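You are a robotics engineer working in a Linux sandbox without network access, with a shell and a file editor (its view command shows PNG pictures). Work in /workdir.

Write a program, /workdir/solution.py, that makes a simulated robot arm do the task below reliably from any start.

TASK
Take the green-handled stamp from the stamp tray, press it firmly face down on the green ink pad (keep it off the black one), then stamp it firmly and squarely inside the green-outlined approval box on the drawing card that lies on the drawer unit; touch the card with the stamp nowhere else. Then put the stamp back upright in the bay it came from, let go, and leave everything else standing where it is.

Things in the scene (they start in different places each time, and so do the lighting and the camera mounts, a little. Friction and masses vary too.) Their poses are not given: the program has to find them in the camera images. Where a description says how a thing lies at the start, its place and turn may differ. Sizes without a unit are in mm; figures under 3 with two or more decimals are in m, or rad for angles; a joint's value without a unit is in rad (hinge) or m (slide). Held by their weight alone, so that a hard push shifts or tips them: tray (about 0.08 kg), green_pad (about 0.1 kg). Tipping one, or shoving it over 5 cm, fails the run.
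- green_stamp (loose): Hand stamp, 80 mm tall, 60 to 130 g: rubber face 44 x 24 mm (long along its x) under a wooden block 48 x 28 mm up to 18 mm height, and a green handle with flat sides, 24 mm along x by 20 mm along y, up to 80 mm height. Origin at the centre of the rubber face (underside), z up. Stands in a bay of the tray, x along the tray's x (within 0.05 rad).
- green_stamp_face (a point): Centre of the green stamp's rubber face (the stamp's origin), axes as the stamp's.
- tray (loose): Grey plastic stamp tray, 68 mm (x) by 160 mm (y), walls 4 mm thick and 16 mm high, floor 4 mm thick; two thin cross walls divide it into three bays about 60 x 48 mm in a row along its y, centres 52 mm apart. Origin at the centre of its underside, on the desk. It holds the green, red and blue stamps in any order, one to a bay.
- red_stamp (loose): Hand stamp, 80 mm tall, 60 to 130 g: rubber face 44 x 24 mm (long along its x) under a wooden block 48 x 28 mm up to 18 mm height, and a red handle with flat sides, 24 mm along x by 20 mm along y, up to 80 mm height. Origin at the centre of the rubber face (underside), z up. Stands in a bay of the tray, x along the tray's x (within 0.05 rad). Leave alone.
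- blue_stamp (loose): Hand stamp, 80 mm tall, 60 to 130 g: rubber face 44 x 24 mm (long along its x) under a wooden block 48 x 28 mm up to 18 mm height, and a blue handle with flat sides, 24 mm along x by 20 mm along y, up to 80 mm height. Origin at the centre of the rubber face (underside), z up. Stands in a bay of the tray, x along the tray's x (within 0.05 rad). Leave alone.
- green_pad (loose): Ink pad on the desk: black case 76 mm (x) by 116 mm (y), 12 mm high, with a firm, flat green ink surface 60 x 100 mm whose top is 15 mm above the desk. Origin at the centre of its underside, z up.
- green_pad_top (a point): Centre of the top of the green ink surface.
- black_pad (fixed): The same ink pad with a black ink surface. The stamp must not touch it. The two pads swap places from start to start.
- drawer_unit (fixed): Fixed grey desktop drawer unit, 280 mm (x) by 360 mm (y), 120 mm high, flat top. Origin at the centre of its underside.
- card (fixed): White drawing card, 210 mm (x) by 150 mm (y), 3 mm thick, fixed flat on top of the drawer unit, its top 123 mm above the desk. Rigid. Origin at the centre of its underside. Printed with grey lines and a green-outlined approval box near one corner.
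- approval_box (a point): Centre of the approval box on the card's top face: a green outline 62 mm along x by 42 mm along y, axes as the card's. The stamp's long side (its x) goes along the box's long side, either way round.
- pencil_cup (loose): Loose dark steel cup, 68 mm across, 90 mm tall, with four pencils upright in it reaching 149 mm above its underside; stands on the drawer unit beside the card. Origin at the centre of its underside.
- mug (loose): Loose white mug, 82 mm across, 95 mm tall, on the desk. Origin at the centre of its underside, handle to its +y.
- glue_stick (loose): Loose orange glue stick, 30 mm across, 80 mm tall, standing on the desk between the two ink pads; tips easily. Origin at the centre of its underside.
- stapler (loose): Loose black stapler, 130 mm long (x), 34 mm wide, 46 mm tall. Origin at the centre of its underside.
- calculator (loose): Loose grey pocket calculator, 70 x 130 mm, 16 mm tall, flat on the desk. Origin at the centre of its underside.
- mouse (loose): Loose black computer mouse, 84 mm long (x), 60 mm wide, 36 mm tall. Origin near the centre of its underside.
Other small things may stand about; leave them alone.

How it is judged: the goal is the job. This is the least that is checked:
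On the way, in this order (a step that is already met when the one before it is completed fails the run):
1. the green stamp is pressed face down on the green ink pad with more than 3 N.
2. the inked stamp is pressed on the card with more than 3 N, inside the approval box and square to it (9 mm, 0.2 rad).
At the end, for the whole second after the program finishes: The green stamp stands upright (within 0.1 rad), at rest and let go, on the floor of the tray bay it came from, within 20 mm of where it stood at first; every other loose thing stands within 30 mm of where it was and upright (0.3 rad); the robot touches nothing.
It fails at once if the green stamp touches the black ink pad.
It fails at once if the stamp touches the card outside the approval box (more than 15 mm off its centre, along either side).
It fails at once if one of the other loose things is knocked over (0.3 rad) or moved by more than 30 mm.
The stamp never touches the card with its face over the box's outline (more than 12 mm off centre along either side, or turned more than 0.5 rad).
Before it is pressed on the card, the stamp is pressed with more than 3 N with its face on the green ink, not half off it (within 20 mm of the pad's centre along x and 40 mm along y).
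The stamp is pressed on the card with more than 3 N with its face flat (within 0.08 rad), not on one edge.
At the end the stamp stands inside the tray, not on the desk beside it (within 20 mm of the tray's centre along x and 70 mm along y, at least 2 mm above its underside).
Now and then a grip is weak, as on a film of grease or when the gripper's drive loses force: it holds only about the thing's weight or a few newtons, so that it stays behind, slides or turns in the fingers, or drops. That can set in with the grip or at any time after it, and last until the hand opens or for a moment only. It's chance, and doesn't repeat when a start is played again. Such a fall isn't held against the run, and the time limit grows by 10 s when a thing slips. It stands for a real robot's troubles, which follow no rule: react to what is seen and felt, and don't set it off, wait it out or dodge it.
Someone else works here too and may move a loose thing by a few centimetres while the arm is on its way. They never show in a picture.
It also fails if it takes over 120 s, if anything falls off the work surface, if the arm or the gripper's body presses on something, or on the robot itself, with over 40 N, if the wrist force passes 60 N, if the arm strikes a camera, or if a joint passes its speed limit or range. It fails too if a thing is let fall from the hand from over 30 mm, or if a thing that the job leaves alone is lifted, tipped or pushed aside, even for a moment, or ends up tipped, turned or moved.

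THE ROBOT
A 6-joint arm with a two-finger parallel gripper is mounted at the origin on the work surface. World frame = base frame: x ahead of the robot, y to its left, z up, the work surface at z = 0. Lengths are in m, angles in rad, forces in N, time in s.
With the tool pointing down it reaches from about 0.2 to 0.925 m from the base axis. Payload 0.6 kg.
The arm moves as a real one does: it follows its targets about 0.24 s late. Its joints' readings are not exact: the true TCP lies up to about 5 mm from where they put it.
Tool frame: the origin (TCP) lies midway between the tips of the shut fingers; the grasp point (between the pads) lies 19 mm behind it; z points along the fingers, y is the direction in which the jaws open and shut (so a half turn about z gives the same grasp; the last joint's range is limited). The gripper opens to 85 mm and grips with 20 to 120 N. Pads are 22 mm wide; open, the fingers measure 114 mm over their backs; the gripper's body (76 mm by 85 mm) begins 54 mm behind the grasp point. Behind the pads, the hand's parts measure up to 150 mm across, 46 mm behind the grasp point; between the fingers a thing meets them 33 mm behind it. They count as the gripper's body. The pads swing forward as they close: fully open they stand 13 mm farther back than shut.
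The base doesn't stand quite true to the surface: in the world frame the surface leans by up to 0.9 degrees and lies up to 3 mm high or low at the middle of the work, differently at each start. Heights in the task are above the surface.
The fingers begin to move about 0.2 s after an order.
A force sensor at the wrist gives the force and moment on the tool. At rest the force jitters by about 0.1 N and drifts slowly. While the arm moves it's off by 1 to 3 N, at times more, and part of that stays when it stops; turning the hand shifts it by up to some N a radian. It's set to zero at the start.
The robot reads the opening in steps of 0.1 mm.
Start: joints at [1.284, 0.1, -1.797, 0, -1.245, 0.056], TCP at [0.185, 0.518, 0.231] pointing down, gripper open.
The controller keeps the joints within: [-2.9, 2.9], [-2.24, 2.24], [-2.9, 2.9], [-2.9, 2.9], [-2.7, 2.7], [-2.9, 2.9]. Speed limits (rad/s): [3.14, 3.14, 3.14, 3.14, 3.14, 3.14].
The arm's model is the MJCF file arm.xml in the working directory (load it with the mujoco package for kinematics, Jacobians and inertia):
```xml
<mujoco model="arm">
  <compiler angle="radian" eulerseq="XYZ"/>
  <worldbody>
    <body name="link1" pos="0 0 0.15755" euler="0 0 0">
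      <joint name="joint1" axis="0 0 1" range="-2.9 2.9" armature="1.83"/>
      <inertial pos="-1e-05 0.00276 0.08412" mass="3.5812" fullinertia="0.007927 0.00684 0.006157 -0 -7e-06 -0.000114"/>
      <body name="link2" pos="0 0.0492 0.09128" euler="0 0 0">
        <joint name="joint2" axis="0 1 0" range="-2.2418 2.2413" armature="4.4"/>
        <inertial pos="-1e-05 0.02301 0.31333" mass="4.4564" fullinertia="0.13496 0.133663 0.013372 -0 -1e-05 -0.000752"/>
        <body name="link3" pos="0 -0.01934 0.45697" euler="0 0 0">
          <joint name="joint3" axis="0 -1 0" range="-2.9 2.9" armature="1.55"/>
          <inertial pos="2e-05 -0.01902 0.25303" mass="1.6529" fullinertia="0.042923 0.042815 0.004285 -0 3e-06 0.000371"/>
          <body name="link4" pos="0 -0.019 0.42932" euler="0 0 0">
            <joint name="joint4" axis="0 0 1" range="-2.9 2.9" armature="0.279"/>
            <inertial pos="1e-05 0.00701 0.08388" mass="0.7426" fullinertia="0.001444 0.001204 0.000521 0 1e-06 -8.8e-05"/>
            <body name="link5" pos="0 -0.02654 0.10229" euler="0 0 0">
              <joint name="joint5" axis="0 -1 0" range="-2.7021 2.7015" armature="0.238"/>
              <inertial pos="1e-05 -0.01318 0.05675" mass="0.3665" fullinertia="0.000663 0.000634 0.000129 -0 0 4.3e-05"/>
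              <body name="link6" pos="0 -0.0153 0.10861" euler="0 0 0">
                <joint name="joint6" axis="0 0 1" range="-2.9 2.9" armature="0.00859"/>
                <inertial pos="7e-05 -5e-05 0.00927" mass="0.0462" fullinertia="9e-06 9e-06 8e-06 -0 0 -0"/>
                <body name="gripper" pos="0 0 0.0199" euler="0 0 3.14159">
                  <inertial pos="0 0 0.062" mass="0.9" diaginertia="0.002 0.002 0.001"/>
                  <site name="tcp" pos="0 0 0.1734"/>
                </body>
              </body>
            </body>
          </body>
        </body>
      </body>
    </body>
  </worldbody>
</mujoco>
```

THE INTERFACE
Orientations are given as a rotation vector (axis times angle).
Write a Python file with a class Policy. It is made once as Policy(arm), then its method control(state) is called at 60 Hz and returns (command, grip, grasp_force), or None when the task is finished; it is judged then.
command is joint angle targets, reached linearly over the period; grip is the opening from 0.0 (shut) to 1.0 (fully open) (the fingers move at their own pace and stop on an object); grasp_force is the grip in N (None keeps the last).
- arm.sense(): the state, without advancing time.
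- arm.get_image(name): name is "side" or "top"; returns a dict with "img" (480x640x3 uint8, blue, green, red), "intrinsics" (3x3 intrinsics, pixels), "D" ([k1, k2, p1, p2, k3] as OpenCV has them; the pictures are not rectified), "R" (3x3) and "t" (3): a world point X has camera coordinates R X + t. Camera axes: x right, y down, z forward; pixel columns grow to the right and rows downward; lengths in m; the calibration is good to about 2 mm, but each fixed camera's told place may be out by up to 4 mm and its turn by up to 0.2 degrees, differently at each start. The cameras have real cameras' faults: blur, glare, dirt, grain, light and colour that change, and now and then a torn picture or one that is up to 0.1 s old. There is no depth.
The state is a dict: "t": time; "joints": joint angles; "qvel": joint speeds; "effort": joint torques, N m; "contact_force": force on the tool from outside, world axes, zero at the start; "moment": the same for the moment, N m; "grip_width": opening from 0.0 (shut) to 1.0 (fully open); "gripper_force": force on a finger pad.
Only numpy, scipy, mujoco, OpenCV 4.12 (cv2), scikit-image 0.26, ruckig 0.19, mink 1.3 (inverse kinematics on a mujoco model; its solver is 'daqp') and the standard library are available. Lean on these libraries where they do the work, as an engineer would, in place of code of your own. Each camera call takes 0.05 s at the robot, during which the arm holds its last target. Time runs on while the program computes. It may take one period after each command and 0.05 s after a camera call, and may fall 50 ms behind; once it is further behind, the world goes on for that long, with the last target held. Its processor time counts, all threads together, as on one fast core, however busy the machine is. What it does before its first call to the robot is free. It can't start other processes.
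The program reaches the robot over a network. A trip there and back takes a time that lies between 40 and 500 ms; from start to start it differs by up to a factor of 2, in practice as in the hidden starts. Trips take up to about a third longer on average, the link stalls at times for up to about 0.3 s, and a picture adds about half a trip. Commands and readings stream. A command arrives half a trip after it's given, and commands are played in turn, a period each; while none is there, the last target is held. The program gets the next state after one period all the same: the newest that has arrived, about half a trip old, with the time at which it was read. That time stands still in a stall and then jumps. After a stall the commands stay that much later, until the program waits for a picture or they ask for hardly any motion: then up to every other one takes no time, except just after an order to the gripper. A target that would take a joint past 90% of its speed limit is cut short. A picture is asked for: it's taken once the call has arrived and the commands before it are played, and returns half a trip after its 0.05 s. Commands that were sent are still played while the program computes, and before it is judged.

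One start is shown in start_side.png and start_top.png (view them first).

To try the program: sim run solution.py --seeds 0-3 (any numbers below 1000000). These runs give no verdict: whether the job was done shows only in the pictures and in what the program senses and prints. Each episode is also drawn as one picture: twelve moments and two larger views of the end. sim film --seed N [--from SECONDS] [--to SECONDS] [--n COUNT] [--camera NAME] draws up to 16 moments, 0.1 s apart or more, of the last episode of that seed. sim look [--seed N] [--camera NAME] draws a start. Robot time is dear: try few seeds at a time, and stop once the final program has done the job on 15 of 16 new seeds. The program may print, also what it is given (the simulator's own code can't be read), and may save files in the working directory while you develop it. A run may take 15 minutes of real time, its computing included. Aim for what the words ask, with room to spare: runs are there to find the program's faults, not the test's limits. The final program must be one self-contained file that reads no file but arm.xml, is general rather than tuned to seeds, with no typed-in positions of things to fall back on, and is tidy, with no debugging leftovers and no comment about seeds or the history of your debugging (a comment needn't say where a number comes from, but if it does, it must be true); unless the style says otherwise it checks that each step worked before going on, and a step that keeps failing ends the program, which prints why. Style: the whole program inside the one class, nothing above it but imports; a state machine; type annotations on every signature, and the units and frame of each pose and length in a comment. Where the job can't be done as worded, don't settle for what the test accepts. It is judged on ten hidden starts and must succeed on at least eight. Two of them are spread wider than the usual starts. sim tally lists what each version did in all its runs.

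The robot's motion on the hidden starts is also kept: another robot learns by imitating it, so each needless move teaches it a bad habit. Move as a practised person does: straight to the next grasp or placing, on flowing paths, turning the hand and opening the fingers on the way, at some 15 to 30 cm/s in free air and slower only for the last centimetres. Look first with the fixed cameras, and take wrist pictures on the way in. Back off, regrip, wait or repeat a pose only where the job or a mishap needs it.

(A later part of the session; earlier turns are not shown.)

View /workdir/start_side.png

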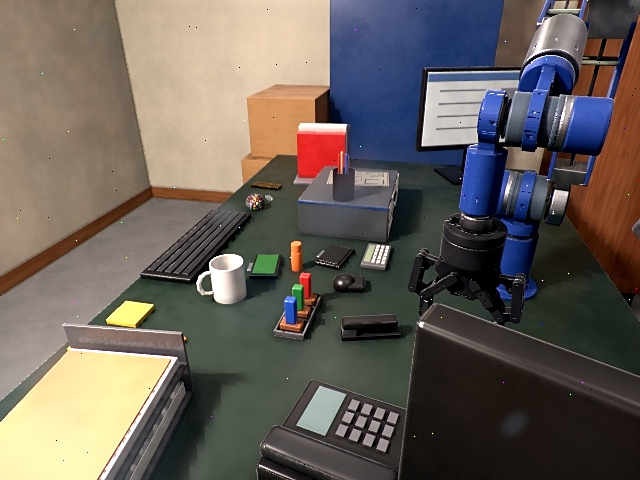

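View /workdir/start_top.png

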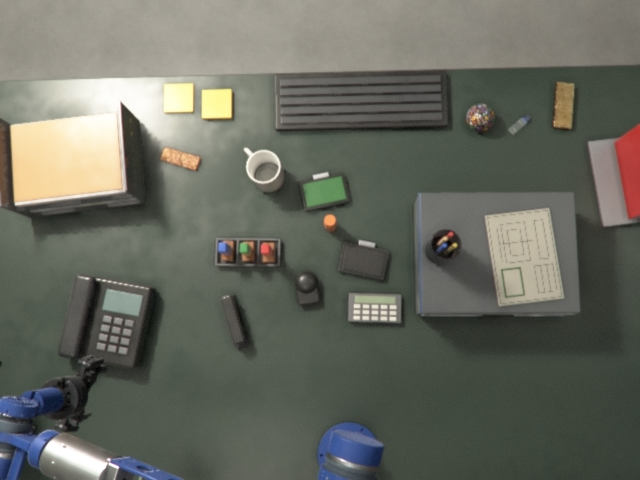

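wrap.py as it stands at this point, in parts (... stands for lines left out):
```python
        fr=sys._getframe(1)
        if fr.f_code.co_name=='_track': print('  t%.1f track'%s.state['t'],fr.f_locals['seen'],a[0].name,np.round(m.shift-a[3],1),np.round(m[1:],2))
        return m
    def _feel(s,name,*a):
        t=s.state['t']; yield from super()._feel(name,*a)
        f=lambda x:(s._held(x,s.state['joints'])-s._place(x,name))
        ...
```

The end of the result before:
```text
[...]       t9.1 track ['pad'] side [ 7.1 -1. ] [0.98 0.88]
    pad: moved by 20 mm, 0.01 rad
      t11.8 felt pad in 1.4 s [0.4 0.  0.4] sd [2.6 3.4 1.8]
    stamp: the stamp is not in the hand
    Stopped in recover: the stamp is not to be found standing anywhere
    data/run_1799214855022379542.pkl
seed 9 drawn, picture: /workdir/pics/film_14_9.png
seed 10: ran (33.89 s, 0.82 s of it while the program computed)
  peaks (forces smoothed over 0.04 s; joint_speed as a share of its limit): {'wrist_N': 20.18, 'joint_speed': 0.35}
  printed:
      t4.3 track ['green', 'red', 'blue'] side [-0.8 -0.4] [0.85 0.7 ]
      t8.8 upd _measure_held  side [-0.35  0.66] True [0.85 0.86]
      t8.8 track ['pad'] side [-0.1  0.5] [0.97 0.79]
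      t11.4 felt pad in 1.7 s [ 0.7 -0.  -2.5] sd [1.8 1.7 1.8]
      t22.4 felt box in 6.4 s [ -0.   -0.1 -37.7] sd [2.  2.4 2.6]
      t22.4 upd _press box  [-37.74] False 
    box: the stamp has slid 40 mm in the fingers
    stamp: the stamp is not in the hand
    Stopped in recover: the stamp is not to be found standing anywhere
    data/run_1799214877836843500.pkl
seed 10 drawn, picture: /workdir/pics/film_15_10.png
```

View /workdir/pics/film_13_8.png

View /workdir/pics/film_14_9.png

View /workdir/pics/film_15_10.png

```bash
cd /workdir; python pl.py data/run_1799214818720910007.pkl data/run_1799214877836843500.pkl
```

View /workdir/a.png

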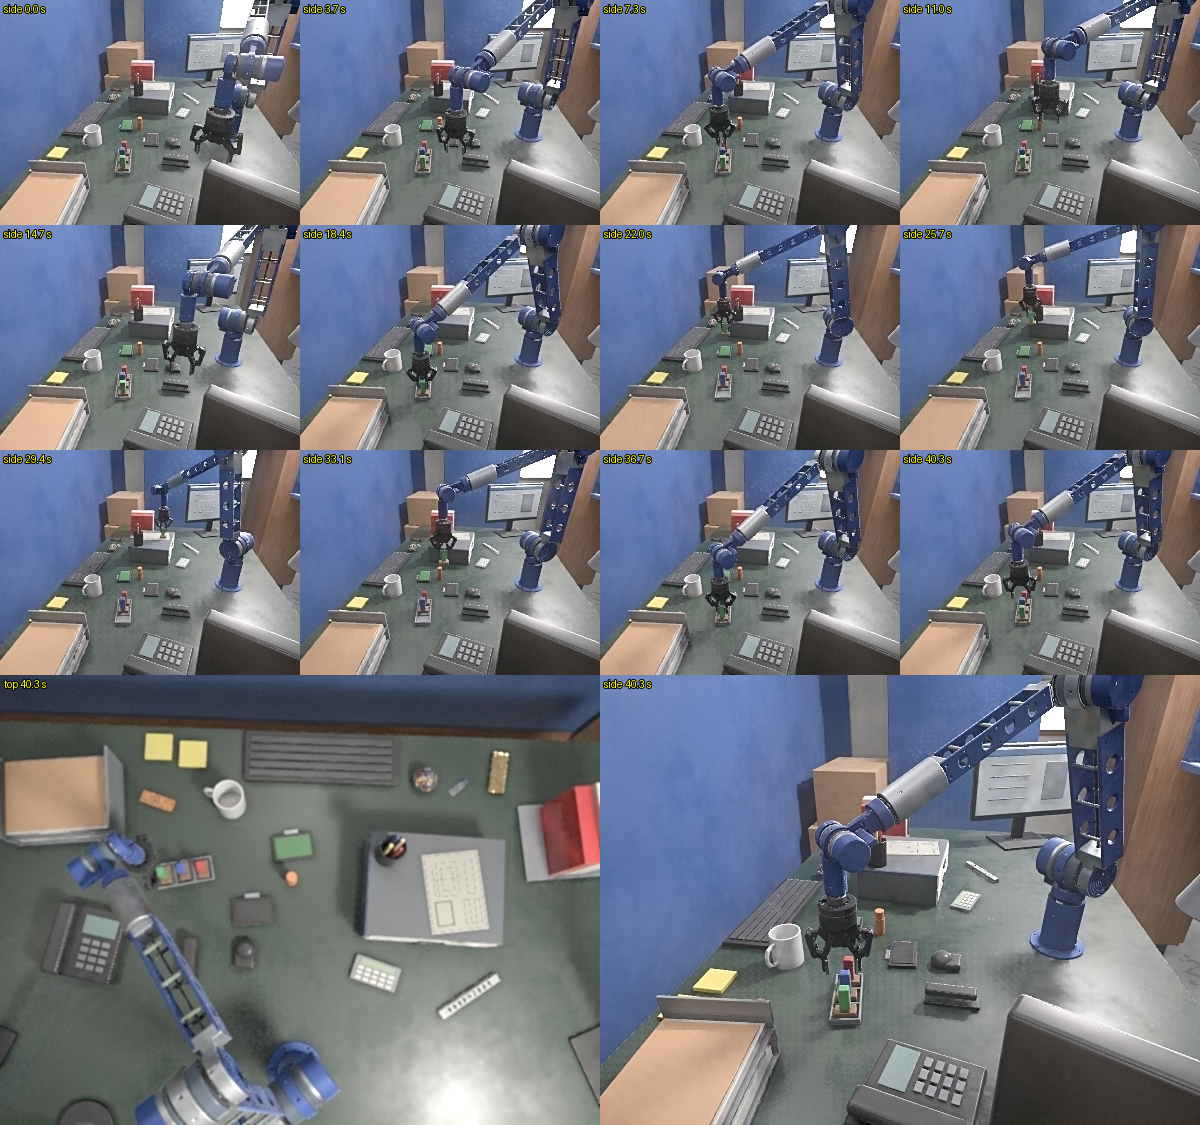

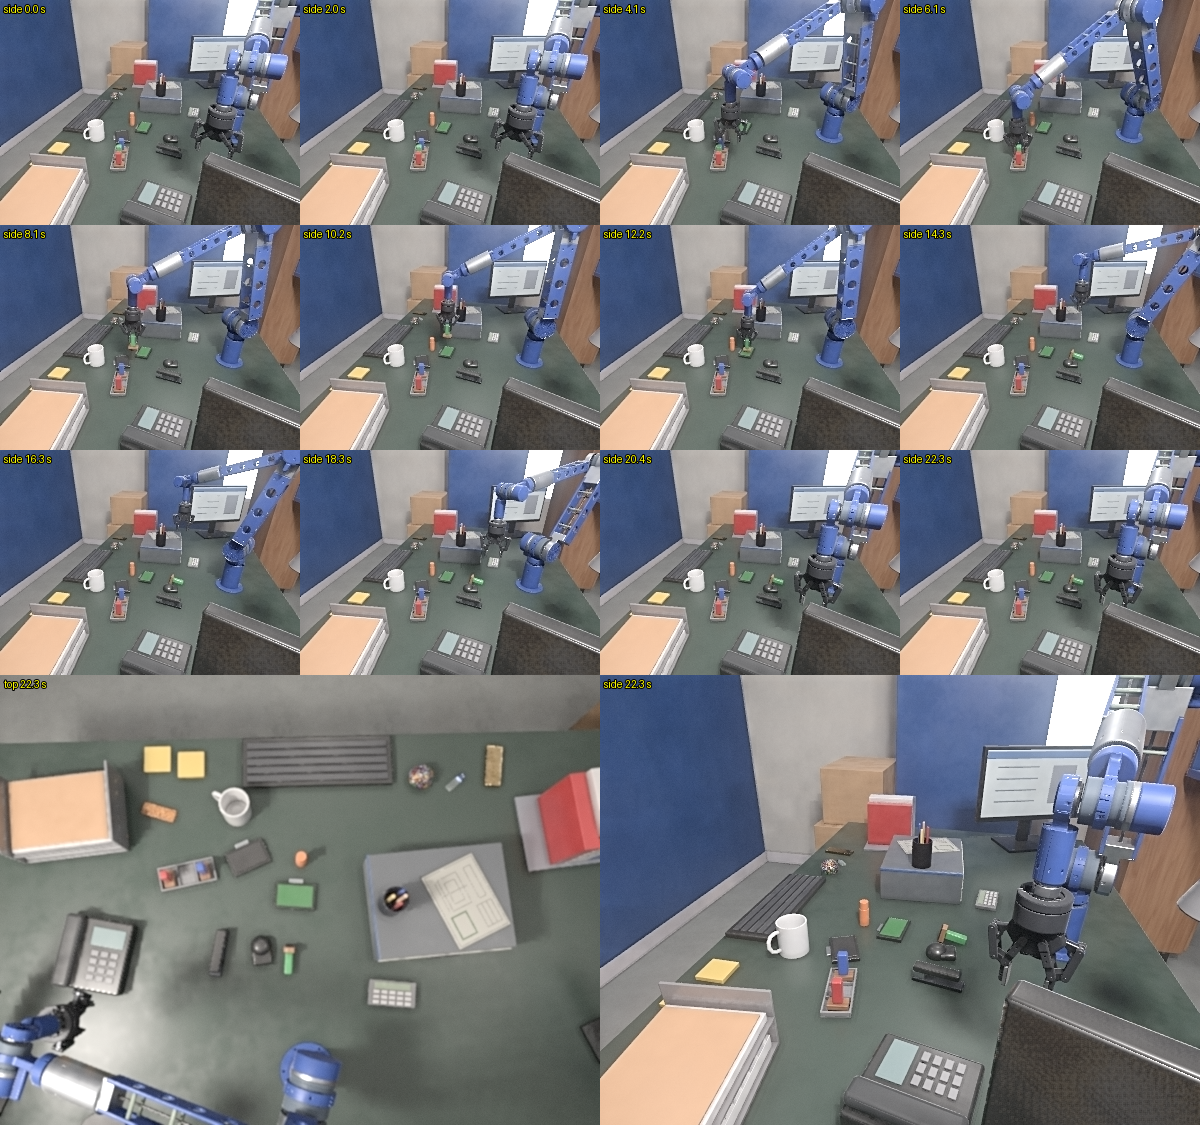

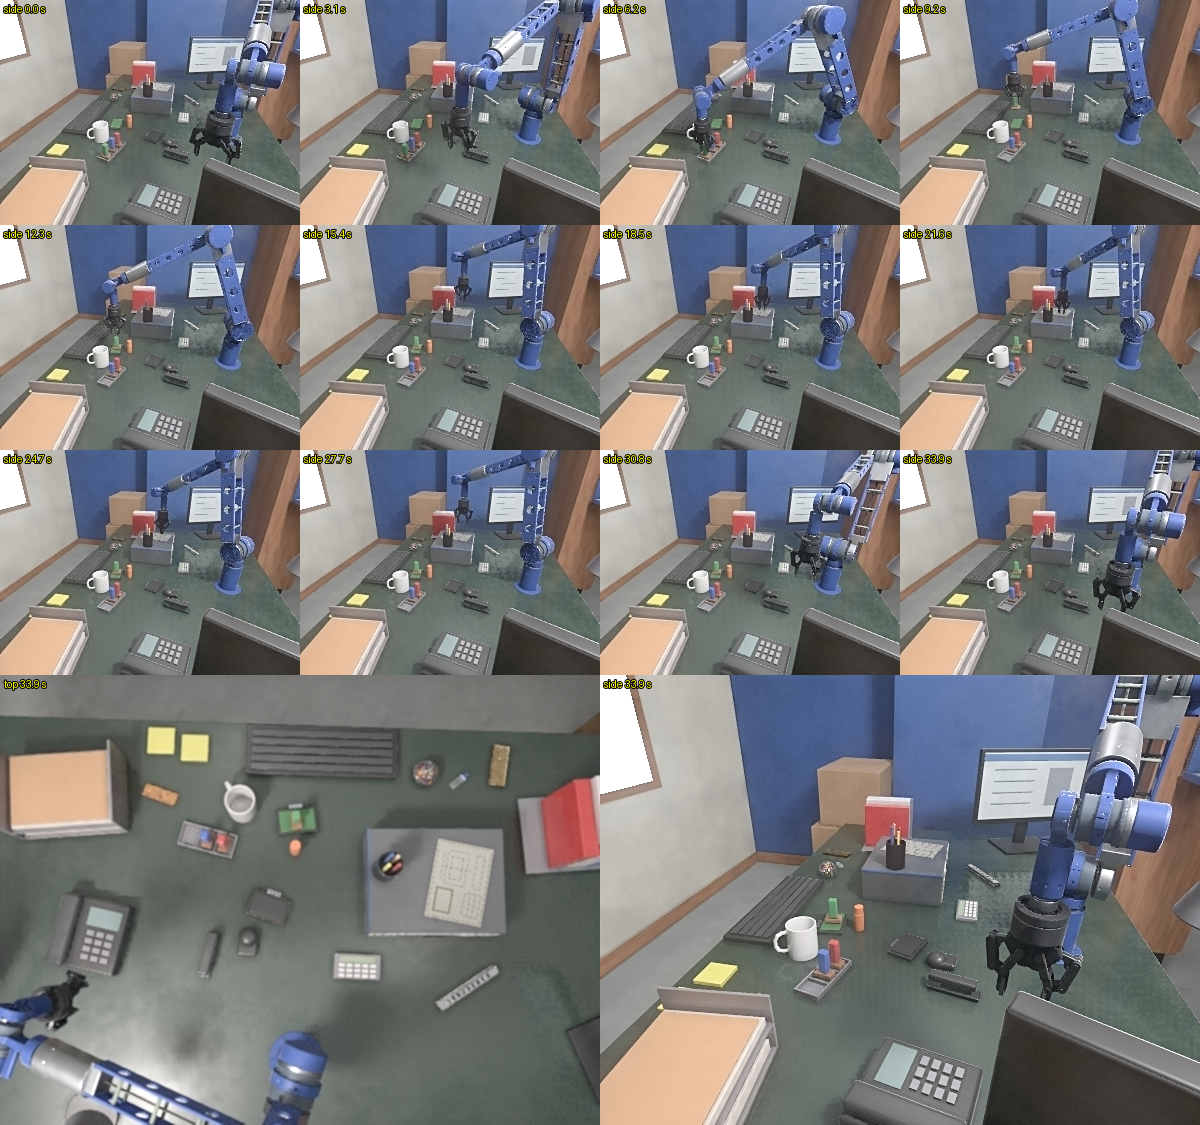

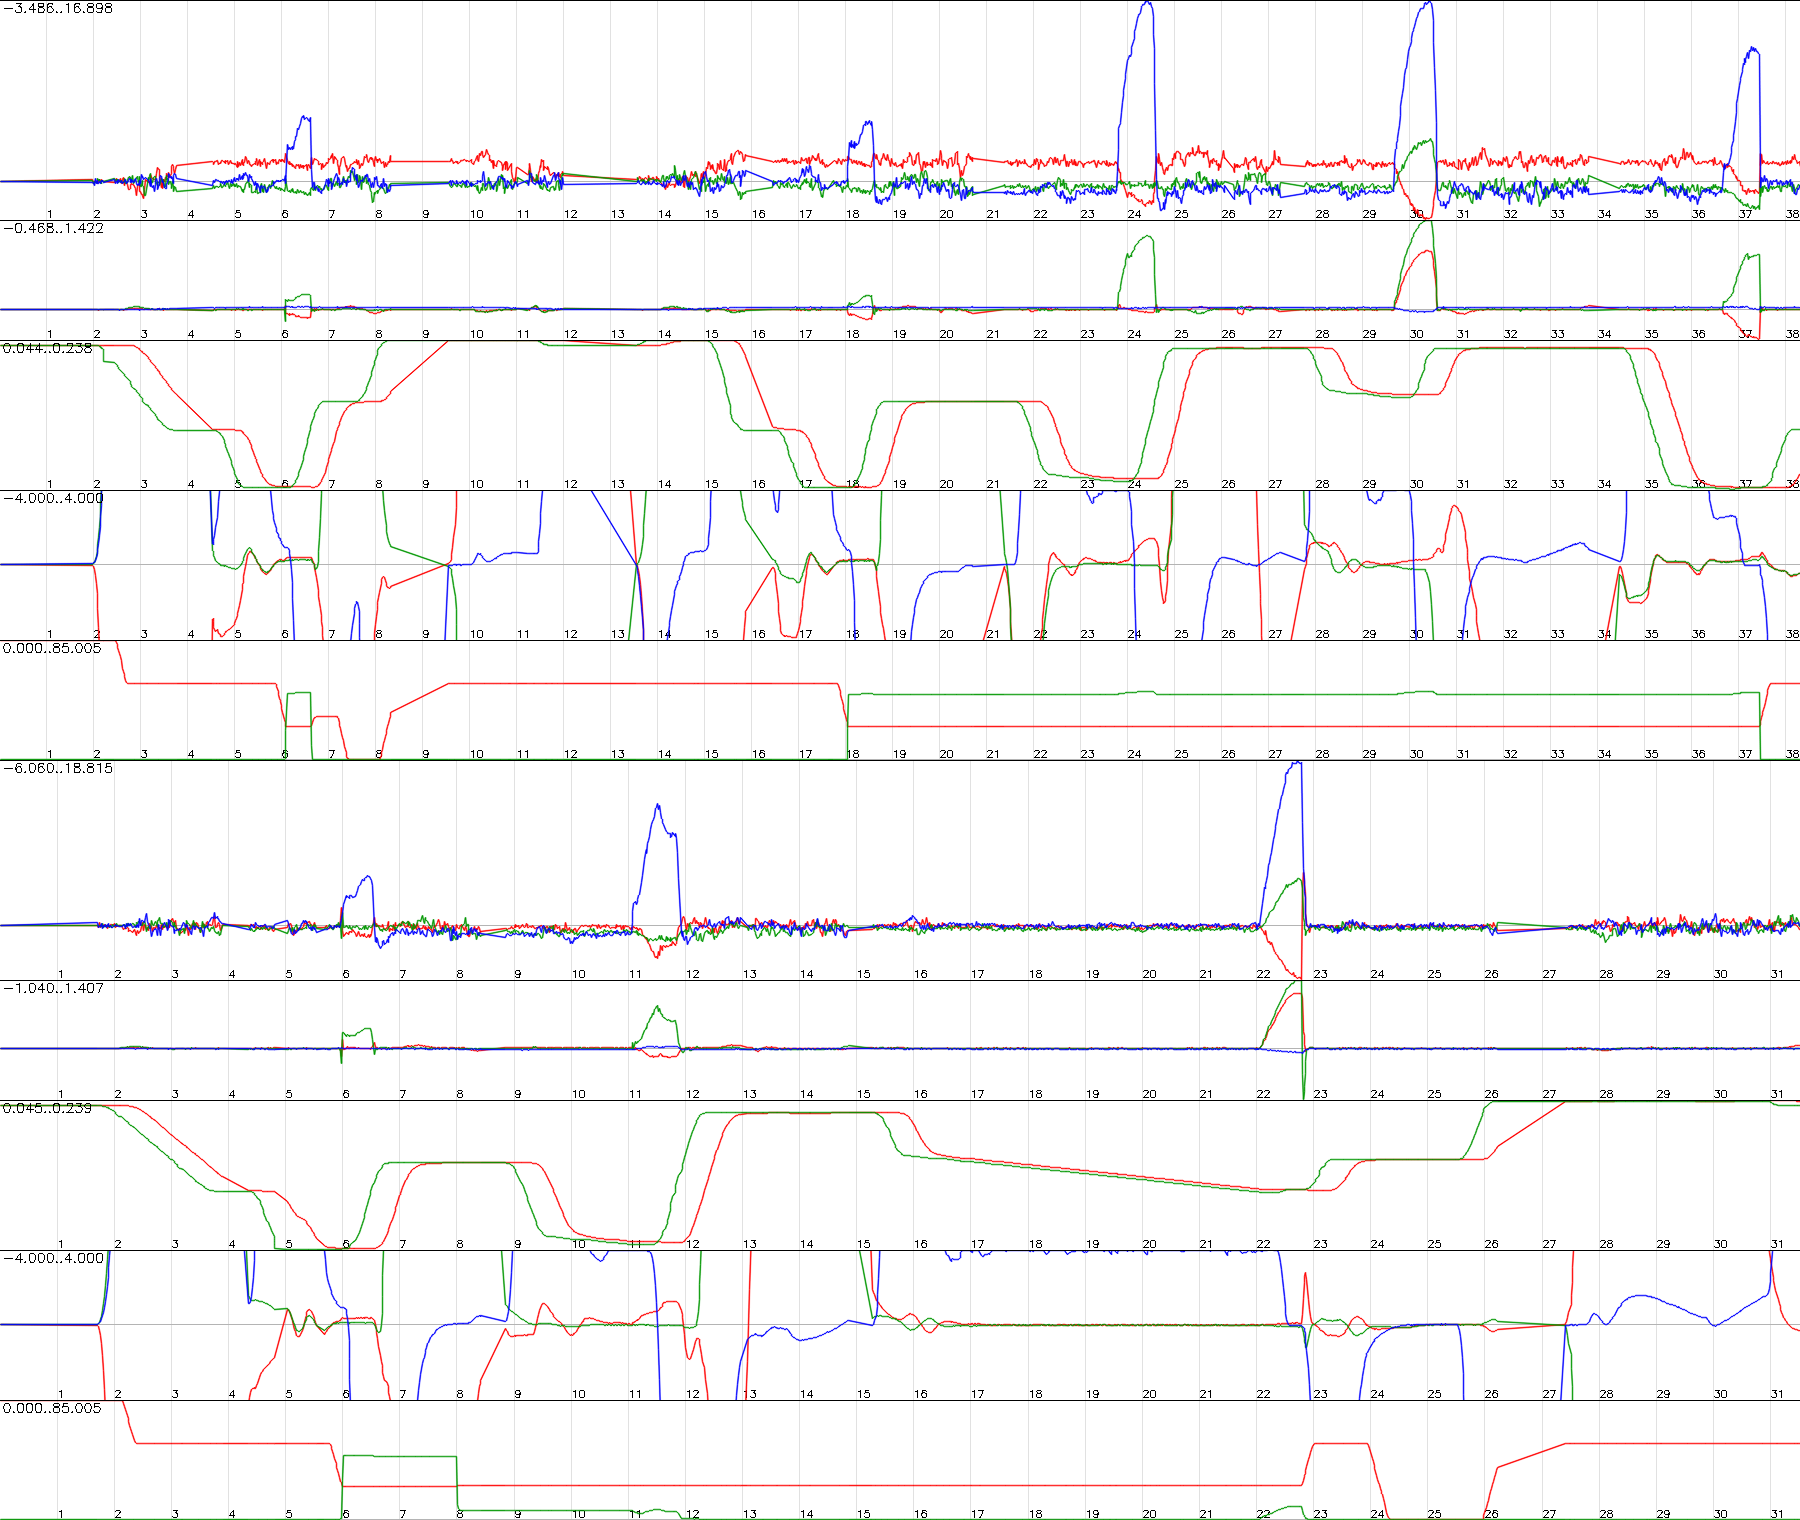

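```bash
cd /workdir; python - <<'E'
def rep(f,a,b):
    s=open(f).read(); assert s.count(a)==1,(f,a,s.count(a)); open(f,'w').write(s.replace(a,b))
def cut(f,a,b,new):
    s=open(f).read(); i=s.index(a); j=s.index(b,i) if b else len(s); open(f,'w').write(s[:i]+new+s[j:])
cut('p_vis.py','    def _search_stray',None,'''    def _search_clearing(self, view: View) -> np.ndarray:
        """World point (m) on the desk, in easy reach, that is farthest from any outline."""
        step = 0.005
        plan, to_world = self._plan_view(view, cv2.GaussianBlur(view.image, (0, 0), 1.5), 0.0, step)
        outlines = cv2.morphologyEx(np.log(plan + 20), cv2.MORPH_GRADIENT, np.ones((3, 3), np.uint8)).max(-1)
        room = cv2.distanceTransform(np.uint8(outlines < 0.15), cv2.DIST_L2, 5) * step
        rows, cols = np.indices(room.shape)
        points = np.stack([cols, rows, np.ones_like(rows)], -1) @ to_world[:2].T
        room[(np.abs(np.linalg.norm(points, axis=-1) - 0.45) > 0.15) | (points[..., 0] < 0.15)] = 0
        if room.max() < 0.08:
            raise self.Failure("there is no room to stand the stamp up")
        xy = points[np.unravel_index(room.argmax(), room.shape)]
        return np.array([*xy, self._desk(self.mean, xy)])

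    def _match_stray(self, view: View, stray: Stray, reach: int) -> Match:
        """Matches a guess at the stray stamp; the shift (px) is from where that guess would show."""
        axes = self._turn(stray.yaw, stray.lean) @ self._turn(stray.spin)
        blocks = self._blocks(self.MODELS["green"], stray.middle - self.MIDDLE * axes[:, 2], axes)
        others = self._beside(["green"]) + (self._thing("pad") if stray.level == self.levels["pad"] else [])
        guess = self._bias(view, stray.middle)
        match = self._match(view, blocks, others, guess, reach)
        return match._replace(shift=match.shift - guess)

    def _rest(self, top: View, stray: Stray, shift: np.ndarray, base: float) -> Stray:
        """Shifts a guess (px, top picture) and rests it on what is there, at base (m above the desk) or higher."""
        level = base
        for name, half in (("tray", (0.034, 0.080)), ("pad", (0.038, 0.058)), ("box", (0.040, 0.030))):
            offset = (stray.middle - self._place(self.mean, name)) @ self._turn(self.yaws[name])
            if (np.abs(offset[:2]) < half).all() and 0 < self.levels[name] - base < 0.02:
                level = self.levels[name]
        z = self._desk(self.mean, stray.middle[:2]) + level + self.ATTITUDES[stray.lean, stray.spin]
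        return stray._replace(middle=self._unproject(top, self._project(top, stray.middle) + shift, z), level=level)

    def _search_stray(self, top: View, side: View) -> Stray | None:
        """The green stamp wherever it stands or lies: its place from the top, its level from the side."""
        def near(point: np.ndarray, name: str, distance: float) -> bool:
            return np.hypot(*(point - self._place(self.mean, name))[:2]) < distance

        spots = [point for point, _ in self._spots(top, 1, 0.03, 0.022, 12) if not near(point, "pad", 0.03)]
        spots = [point for point in spots if np.hypot(*(point - self.last_held)[:2]) < 0.45][:5]
        tries = []
        for point, (lean, spin) in product([*spots, self._place(self.mean, "pad")], self.ATTITUDES):
            for yaw in np.arange(12 if lean else 6) * np.pi / 6:
                stray = self._rest(top, self.Stray(point, yaw, lean, spin, 0.0), np.zeros(2), 0.0)
                tries.append((self._match_stray(top, stray, 16), stray))
        match, stray = max(tries, key=lambda t: t[0].score + t[0].fit)
        stray = self._rest(top, stray, match.shift, 0.0)
        if near(stray.middle, "box", 0.33):
            levels = [self._rest(top, self._rest(top, stray, np.zeros(2), base), np.zeros(2), base)
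                      for base in (0.0, self.DRAWER_TOP)]
            score, stray = max(((self._match_stray(side, s, 4).score, s) for s in levels), key=lambda t: t[0])
            if score < 0.35:
                return None
        guesses = [stray._replace(yaw=stray.yaw + turn, lean=lean, spin=spin) for lean, spin in self.ATTITUDES
                   for turn in 0.06 * np.arange(-6, 7) if bool(lean) == bool(stray.lean)]
        match, stray = max(((self._match_stray(top, s, 4), s) for s in guesses),
                           key=lambda t: t[0].score + t[0].fit)
        base = self.DRAWER_TOP if stray.level >= self.DRAWER_TOP else 0.0
        return self._rest(top, stray, match.shift, base) if match.score > 0.7 else None
''')
rep('p_head.py','''    class Failure(''','''    class Stray(NamedTuple):
        """How the green stamp rests after a mishap."""
        middle: np.ndarray  # m, world, the middle of its handle
        yaw: float          # rad, about world z, of the axis that it has tipped about
        lean: float         # rad, about that axis, from upright
        spin: float         # rad, about its own z, from having its x along that axis
        level: float        # m above the desk, of what it rests on

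    class Failure(''')
rep('p_head.py','''    STAMPS = (''','''    MIDDLE = 0.05           # m, from a stamp's face up to the middle of its handle
    # Height (m) of that point for each (lean, spin) (rad) at which a stamp can rest.
    ATTITUDES = {(0.0, 0.0): MIDDLE, (1.635, 0.0): 0.012, (1.762, np.pi / 2): 0.018}
    STAMPS = (''')
rep('p_est.py','up = 0.05 if','up = self.MIDDLE if')
rep('p_head.py','''        self.pad_shows = False              # whether the side camera can make out the pad
''','''        self.pad_shows = False              # whether the side camera can make out the pad
        self.overview: Policy.View | None = None    # the top picture from the start pose
        self.stray: Policy.Stray | None = None
''')
rep('p_head.py','''        self.job = "ink"  ''','''        self.slack = 0                      # periods for which the fingers have felt nothing
        self.job = "ink"  ''')
rep('p_head.py','''"check": self._check, "recover": self._recover}''','''"check": self._check, "recover": self._recover,
                  "stand_up": self._stand_up}''')
rep('p_head.py','''        self.cup = self._search_cup(top, found["box"][:2])
''','''        self.cup, self.overview = self._search_cup(top, found["box"][:2]), top
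''')
rep('p_head.py',"""and goes
    through recover when the stamp gets away. A Kalman filter joins pictures and
    touches into one estimate of where things are and of the errors of the
    cameras, the joint readings and the desk's level.""","""and goes
    through recover (and stand_up) when the stamp gets away. A Kalman filter
    joins pictures and touches into one estimate of where things are and of the
    errors of the cameras, the joint readings and the desk's level.""")
cut('p_head.py','    def _recover(','    def _empty_hand','''    def _recover(self) -> Steps:
        """Finds the stamp after a mishap; backs out of the cameras' way only if it has to."""
        self._empty_hand()
        self.opening = self.OPEN
        yield from self._follow(self._rise(max(self.CLEAR - self.pose[2], 0.0)))
        yield from self._follow(self._leg(-self.pose * [0, 0, 0, 0, 1]))
        self.stray = self._search_stray(self._look("top"), self._look("side"))
        if self.stray is None:
            yield from self._follow(self._route(self.start, self.CLEAR))
            yield from self._wait(0.3)
            self.stray = self._search_stray(self._look("top"), self._look("side"))
        if self.stray is None:
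            return "recover"
        if self.stray.lean:
            return "stand_up"
        self._stands_at(self.stray.middle, self.stray.yaw, self.stray.level)
        if self.job == "put_back" and self._in_bay():
            return "done"
        yield from self._follow(self._route(self._over("green", self.HOVER), self.CLEAR))
        return "pick"

    def _stand_up(self) -> Steps:
        """Lays the fallen stamp in a clearing, takes it with the hand aslant and tips it upright there."""
        stray, clearing = self.stray, self._search_clearing(self.overview)
        height, tips = self.ATTITUDES[stray.lean, stray.spin], np.array([0, 0, 0.006])
        self.opening = self.NARROW
        yield from self._follow(self._route(self._aim(stray.middle + [0, 0, 0.02], stray.yaw), self.CLEAR))
        yield from self._follow(self._rise(-0.02 - tips[2], 0.03))
        yield from self._close()

        side = np.sign(np.cos(self.pose[3] - stray.yaw))
        heading = self._heading(clearing, np.arctan2(clearing[1], clearing[0]))
        along = -side * self._turn(heading)[:, 1]       # from the face to the handle's end
        lying = clearing - 0.05 * along + [0, 0, height + 0.008] - tips
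        yield from self._follow(self._route(self._aim(lying, heading), self.CLEAR))
        yield from self._set_down()
        slant = side * stray.lean / 2
        yield from self._follow(self._leg(np.array([*tips, 0, slant]), 0.15))
        yield from self._close()

        across = self._leg(np.array([*(0.09 * along), 0, -2 * slant]), 0.15)
        steps = self._join(self._join(self._rise(0.09), across, 0.01),
                           self._rise(self.MIDDLE - height + 0.008 - 0.09, 0.1), 0.01)
        yield from self._follow(steps)
        yield from self._set_down()
        self._stands_at(clearing + 0.04 * along, heading + stray.spin, 0.0)
        self.opening = self.OPEN
        away = self._leg(np.array([*(0.06 * self._turn(*self.pose[3:])[:, 2]), 0, 0]), 0.15)
        goal = self._over("green", self.HOVER)
        yield from self._follow(self._join(away, self._leg(goal - self.pose - away.sum(0), 0.15), 0.005))
        return "pick"

    # ------------------------------------------------------------------ handling

    def _width(self) -> float:
        """The opening (m) as read."""
        return self.state["grip_width"] * self.STROKE

    def _until(self, condition: Callable[[], bool], seconds: float) -> Steps:
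        """Holds the targets until a condition is met or a time (s) is up; returns whether it was met."""
        for _ in range(round(seconds / self.PERIOD)):
            yield
            if condition():
                return True
        return False

    def _close(self) -> Steps:
        """Closes the fingers on the handle, and again if they come to rest with little force."""
        yield from self._wait(0.1)
        for _ in range(self.TRIES):
            opening, self.opening = self.opening, 0.0
            firm = yield from self._until(lambda: self.state["gripper_force"] > 0.6 * self.GRIP, 1.5)
            if not 0.017 < self._width() < 0.028:
                raise self.Lost
            if firm:
                self.holding, self.slack = True, 0
                return
            print("the grip is weak")
            yield from self._open(opening)
        raise self.Failure("the grip stays weak")

    def _open(self, opening: float) -> Steps:
        """Takes the load off the stamp and opens the fingers (m)."""
        self._empty_hand()
        self.opening = opening
        yield from self._follow(self._rise(self._hand(self.state["joints"])[0][2] - self.pose[2]))
        if not (yield from self._until(lambda: self._width() > 0.030, 2.0)):
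            raise self.Failure("the fingers do not open")

    def _grip(self) -> Steps:
        """Grips the standing stamp and notes how it sits in the fingers."""
        yield from self._close()
        joints = self.state["joints"]
        across = self._hand(joints)[1][:, 1:]
        self._reset("held", (0, 0, -self.HANG), (0.0004, 0.02, 0.02))
        self._update(lambda x: (self._held(x, joints) - self._place(x, "green")) @ across, (0.0007, 0.0005))
        self.hang = -self.mean[self.at["held"]][2]

    def _release(self, name: str) -> Steps:
        """Lets go of the stamp, which stands on a thing, and notes where."""
        joints = self.state["joints"]
        self._stands_at(self._held(self.mean, joints), self.pose[3], self.levels[name])
        self._update(lambda x: (self._held(x, joints) - self._place(x, "green"))[:2], (0.0007, 0.0007))
        yield from self._open(self.OPEN)

    def _set_down(self) -> Steps:
        """Feels for the desk just below the stamp and lets go."""
        yield from self._wait(0.5)
        self.unloaded = self.state["contact_force"][2]
        yield from self._feel(self.LIGHT, 0.0025)
        yield from self._open(self.NARROW)

''')
cut('p_head.py','    def _feel(','    def _press','''    def _feel(self, force: float, lead: float) -> Steps:
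        """Creeps down until the stamp is pushed back with a force (N).

        The target hardly runs more than lead (m) below the last height read,
        which bounds the force however late the readings come.
        """
        first, pressed = self.pose[2], 0
        while pressed < 6:
            self._watch_grip()
            if first - self.pose[2] > 0.036:    # farther than the stamp can slide up into the hand
                raise self.Lost
            if self.state["contact_force"][2] - self.unloaded > force:
                pressed += 1
            else:
                pressed = 0
                floor = min(self._hand(self.state["joints"])[0][2], first) - lead
                step = np.clip(self.pose[2] - floor, 0.08 * self.CREEP * self.PERIOD, self.CREEP * self.PERIOD)
                self._command(self.pose - [0, 0, step, 0, 0])
            yield

''')
rep('p_head.py','self._feel(name, self.FIRM','self._feel(self.FIRM')
rep('p_head.py','self._feel("tray", 3.5,','self._feel(self.LIGHT,')
rep('p_head.py','''            if self.state["grip_width"] * self.STROKE < 0.015:
                raise self.Lost
            self.last_held = self._held(self.mean, self.state["joints"])
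''','''            self.slack = self.slack + 1 if self.state["gripper_force"] < 0.1 else 0
            if self._width() < 0.015 or self.slack > 20:
                raise self.Lost
            self.last_held = self._held(self.mean, self.state["joints"])
''')
rep('p_head.py','if the fingers have closed on nothing','if there is nothing between the fingers any more')
rep('p_head.py','''    STROKE =''','''    HOVER = 0.075           # m, from gripping height up to where the fingers clear the handle
    CLEAR = 0.240           # m, world height of a TCP that clears a stamp standing on the card
    STROKE =''')
rep('p_head.py','''    GRIP =''','''    NARROW = 0.044          # m between them round the handle of a fallen stamp
    GRIP =''')
rep('p_head.py','''    TRIES =''','''    LIGHT = 3.5             # N, force that tells that the stamp is down
    TRIES =''')
rep('p_head.py','self._over("green", 0.075) - self.pose','self._over("green", self.HOVER) - self.pose')
rep('p_head.py','self._rise(0.075)','self._rise(self.HOVER)')
cut('p_mot.py','    def _over(','    def _leg','''    def _aim(self, point: np.ndarray, yaw: float) -> np.ndarray:
        """The hand pose, pointing down, that puts the true TCP at a world point (m), jaws along a yaw (rad)."""
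        joints = self.posture.q
        error = self._hand(joints + self.mean[self.at["joints"]])[0] - self._hand(joints)[0]
        return np.array([*(point - error), self._heading(point, yaw), 0.0])

    def _over(self, name: str, up: float = 0.0) -> np.ndarray:
        """The hand pose that puts the stamp's face up (m) above a thing's origin, or the tray's bay."""
        goal = self._home() + [0, 0, up] if name == "tray" else self._place(self.mean, name, up)
        heading = self._heading(goal, self.yaws[name])
        return self._aim(goal - self._turn(heading) @ self.mean[self.at["held"]], heading)

''')
rep('p_est.py','''    def _pixel(self''','''    def _stands_at(self, point: np.ndarray, yaw: float, level: float) -> None:
        """Notes that the green stamp stands under a world point (m), at a yaw (rad) and level (m)."""
        self.levels["green"], self.yaws["green"] = level, yaw
        self._reset("green", point[:2], 0.003)

    def _pixel(self''')
cut('wrap.py','    def _feel',None,'''    def _feel(s,*a):
        t=s.state['t']; yield from super()._feel(*a)
        name={'ink':'pad','stamp':'box','put_back':'tray'}[s.job]
        f=lambda x:(s._held(x,s.state['joints'])-(s._place(x,name)+(name=='tray')*(s._home()-s._place(s.mean,name))))
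        v,H=s._linearise(f); print('  t%.1f felt'%s.state['t'],name,'in %.1f s'%(s.state['t']-t),np.round(v*1000,1),'sd',np.round(1000*np.sqrt(np.diag(H@s.cov@H.T)),1))
    def _search_stray(s,*a):
        r=super()._search_stray(*a); print('  t%.1f stray'%s.state['t'],r); return r
''')
E
sh mk.sh
cat > t6.py <<'E'
from ov import *
import time
ims=[]
for f in sys.argv[1:]:
    t,F,M,X,C,w,g,shots=load(f)
    for a,b in zip(shots[3:],shots[4:]):
        if a[0]=='top' and b[0]=='side' and b[2]['t']-a[2]['t']<1 and a[6][2]>.2:
            top=setup(a); side=setup(b); P.last_held=a[8]; P.levels=a[7]; t0=time.time(); r=P._search_stray(top,side); print(f[-10:],round(a[2]['t'],1),r,round(time.time()-t0,2))
            ims.append(np.uint8(top.image))
            if r:
                print('    ',P._match_stray(top,r,2),P._match_stray(side,r,4))
                axes=P._turn(r.yaw,r.lean)@P._turn(r.spin); bl=P._blocks(P.MODELS['green'],r.middle-.05*axes[:,2],axes)
                ims[-1][:240,:240]=tile(top,bl,P._bias(top,r.middle),'',Z=4,W=60,H=60); ims[-1][:240,400:]=tile(side,bl,P._bias(side,r.middle),'',Z=4,W=60,H=60)
ims+=[ims[0]*0]*(-len(ims)%3)
cv2.imwrite('a.png',np.vstack([np.hstack(ims[i:i+3]) for i in range(0,len(ims),3)]))
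E
OMP_NUM_THREADS=1 python t6.py data/run_1799214818720910007.pkl data/run_1799214855022379542.pkl data/run_1799214877836843500.pkl
python - <<'E'
from pl import *
import glob
c=pickle.load(open(sorted(glob.glob('data/cap*'))[0],'rb'))['top'][0]; out=[]
for f in sorted(glob.glob('looks/top*')):
    c['img']=cv2.imread(f); v=P._view('top',c); im=np.uint8(v.image)
    try: p=P._search_clearing(v); cv2.circle(im,np.int32(P._project(v,p)),45,(0,255,255),2)
    except Exception as e: print(f,e)
    out.append(cv2.resize(im,None,fx=.5,fy=.5,interpolation=cv2.INTER_AREA))
cv2.imwrite('b.png',np.vstack([np.hstack(out[i:i+6]) for i in range(0,36,6)]))
E
```

View /workdir/a.png

View /workdir/b.png

```text
910007.pkl 8.8 Stray(middle=array([0.57497041, 0.04226272, 0.06502777]), yaw=np.float64(0.4035987755982988), lean=0.0, spin=0.0, level=0.015) 1.2
     Match(shift=array([-0.02848375, -0.42132224]), score=0.7917386889457703, fit=0.9499226113771676) Match(shift=array([-3.,  6.]), score=0.5318593978881836, fit=0.7881668718002823)
910007.pkl 12.5 Stray(middle=array([0.51932236, 0.37433881, 0.05349628]), yaw=np.float64(0.18), lean=0.0, spin=0.0, level=0.004) 1.2
     Match(shift=array([-0.00104048, -0.01251432]), score=0.9413947463035583, fit=0.8699108308959739) Match(shift=array([ 0.10548226, -0.08994744]), score=0.889773428440094, fit=0.821499067332754)
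379542.pkl 15.1 Stray(middle=array([0.29579362, 0.04994214, 0.0160691 ]), yaw=np.float64(4.65238898038469), lean=1.762, spin=1.5707963267948966, level=0.0) 1.15
     Match(shift=array([0.00594358, 0.03367682]), score=0.9008681178092957, fit=0.9162329670533831) Match(shift=array([-0.7077718 , -0.14023124]), score=0.9285390377044678, fit=0.8372789175755981)
379542.pkl 20.0 Stray(middle=array([0.29577257, 0.04952957, 0.01607195]), yaw=np.float64(4.65238898038469), lean=1.762, spin=1.5707963267948966, level=0.0) 1.17
     Match(shift=array([-0.02257147, -0.04052404]), score=0.9069787263870239, fit=0.9141406314783046) Match(shift=array([-7.91883202e-01,  3.17459343e-04]), score=0.9501121640205383, fit=0.8576340841463982)
843500.pkl 26.8 Stray(middle=array([ 0.66321198, -0.01880957,  0.06353067]), yaw=np.float64(-0.06), lean=0.0, spin=0.0, level=0.015) 0.44
     Match(shift=array([0.08723849, 0.        ]), score=0.696999728679657, fit=0.920276479350273) Match(shift=array([-6.        ,  5.33442229]), score=0.5478190183639526, fit=0.8384027650273724)
843500.pkl 32.0 Stray(middle=array([ 0.66303475, -0.01846071,  0.03154343]), yaw=np.float64(1.6307963267948966), lean=1.762, spin=1.5707963267948966, level=0.015) 0.71
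     Match(shift=array([ 0.55490294, -0.03961386]), score=0.7120388150215149, fit=0.9215501239279466) Match(shift=array([5., 0.]), score=0.3660818040370941, fit=0.7942974937930137)
```

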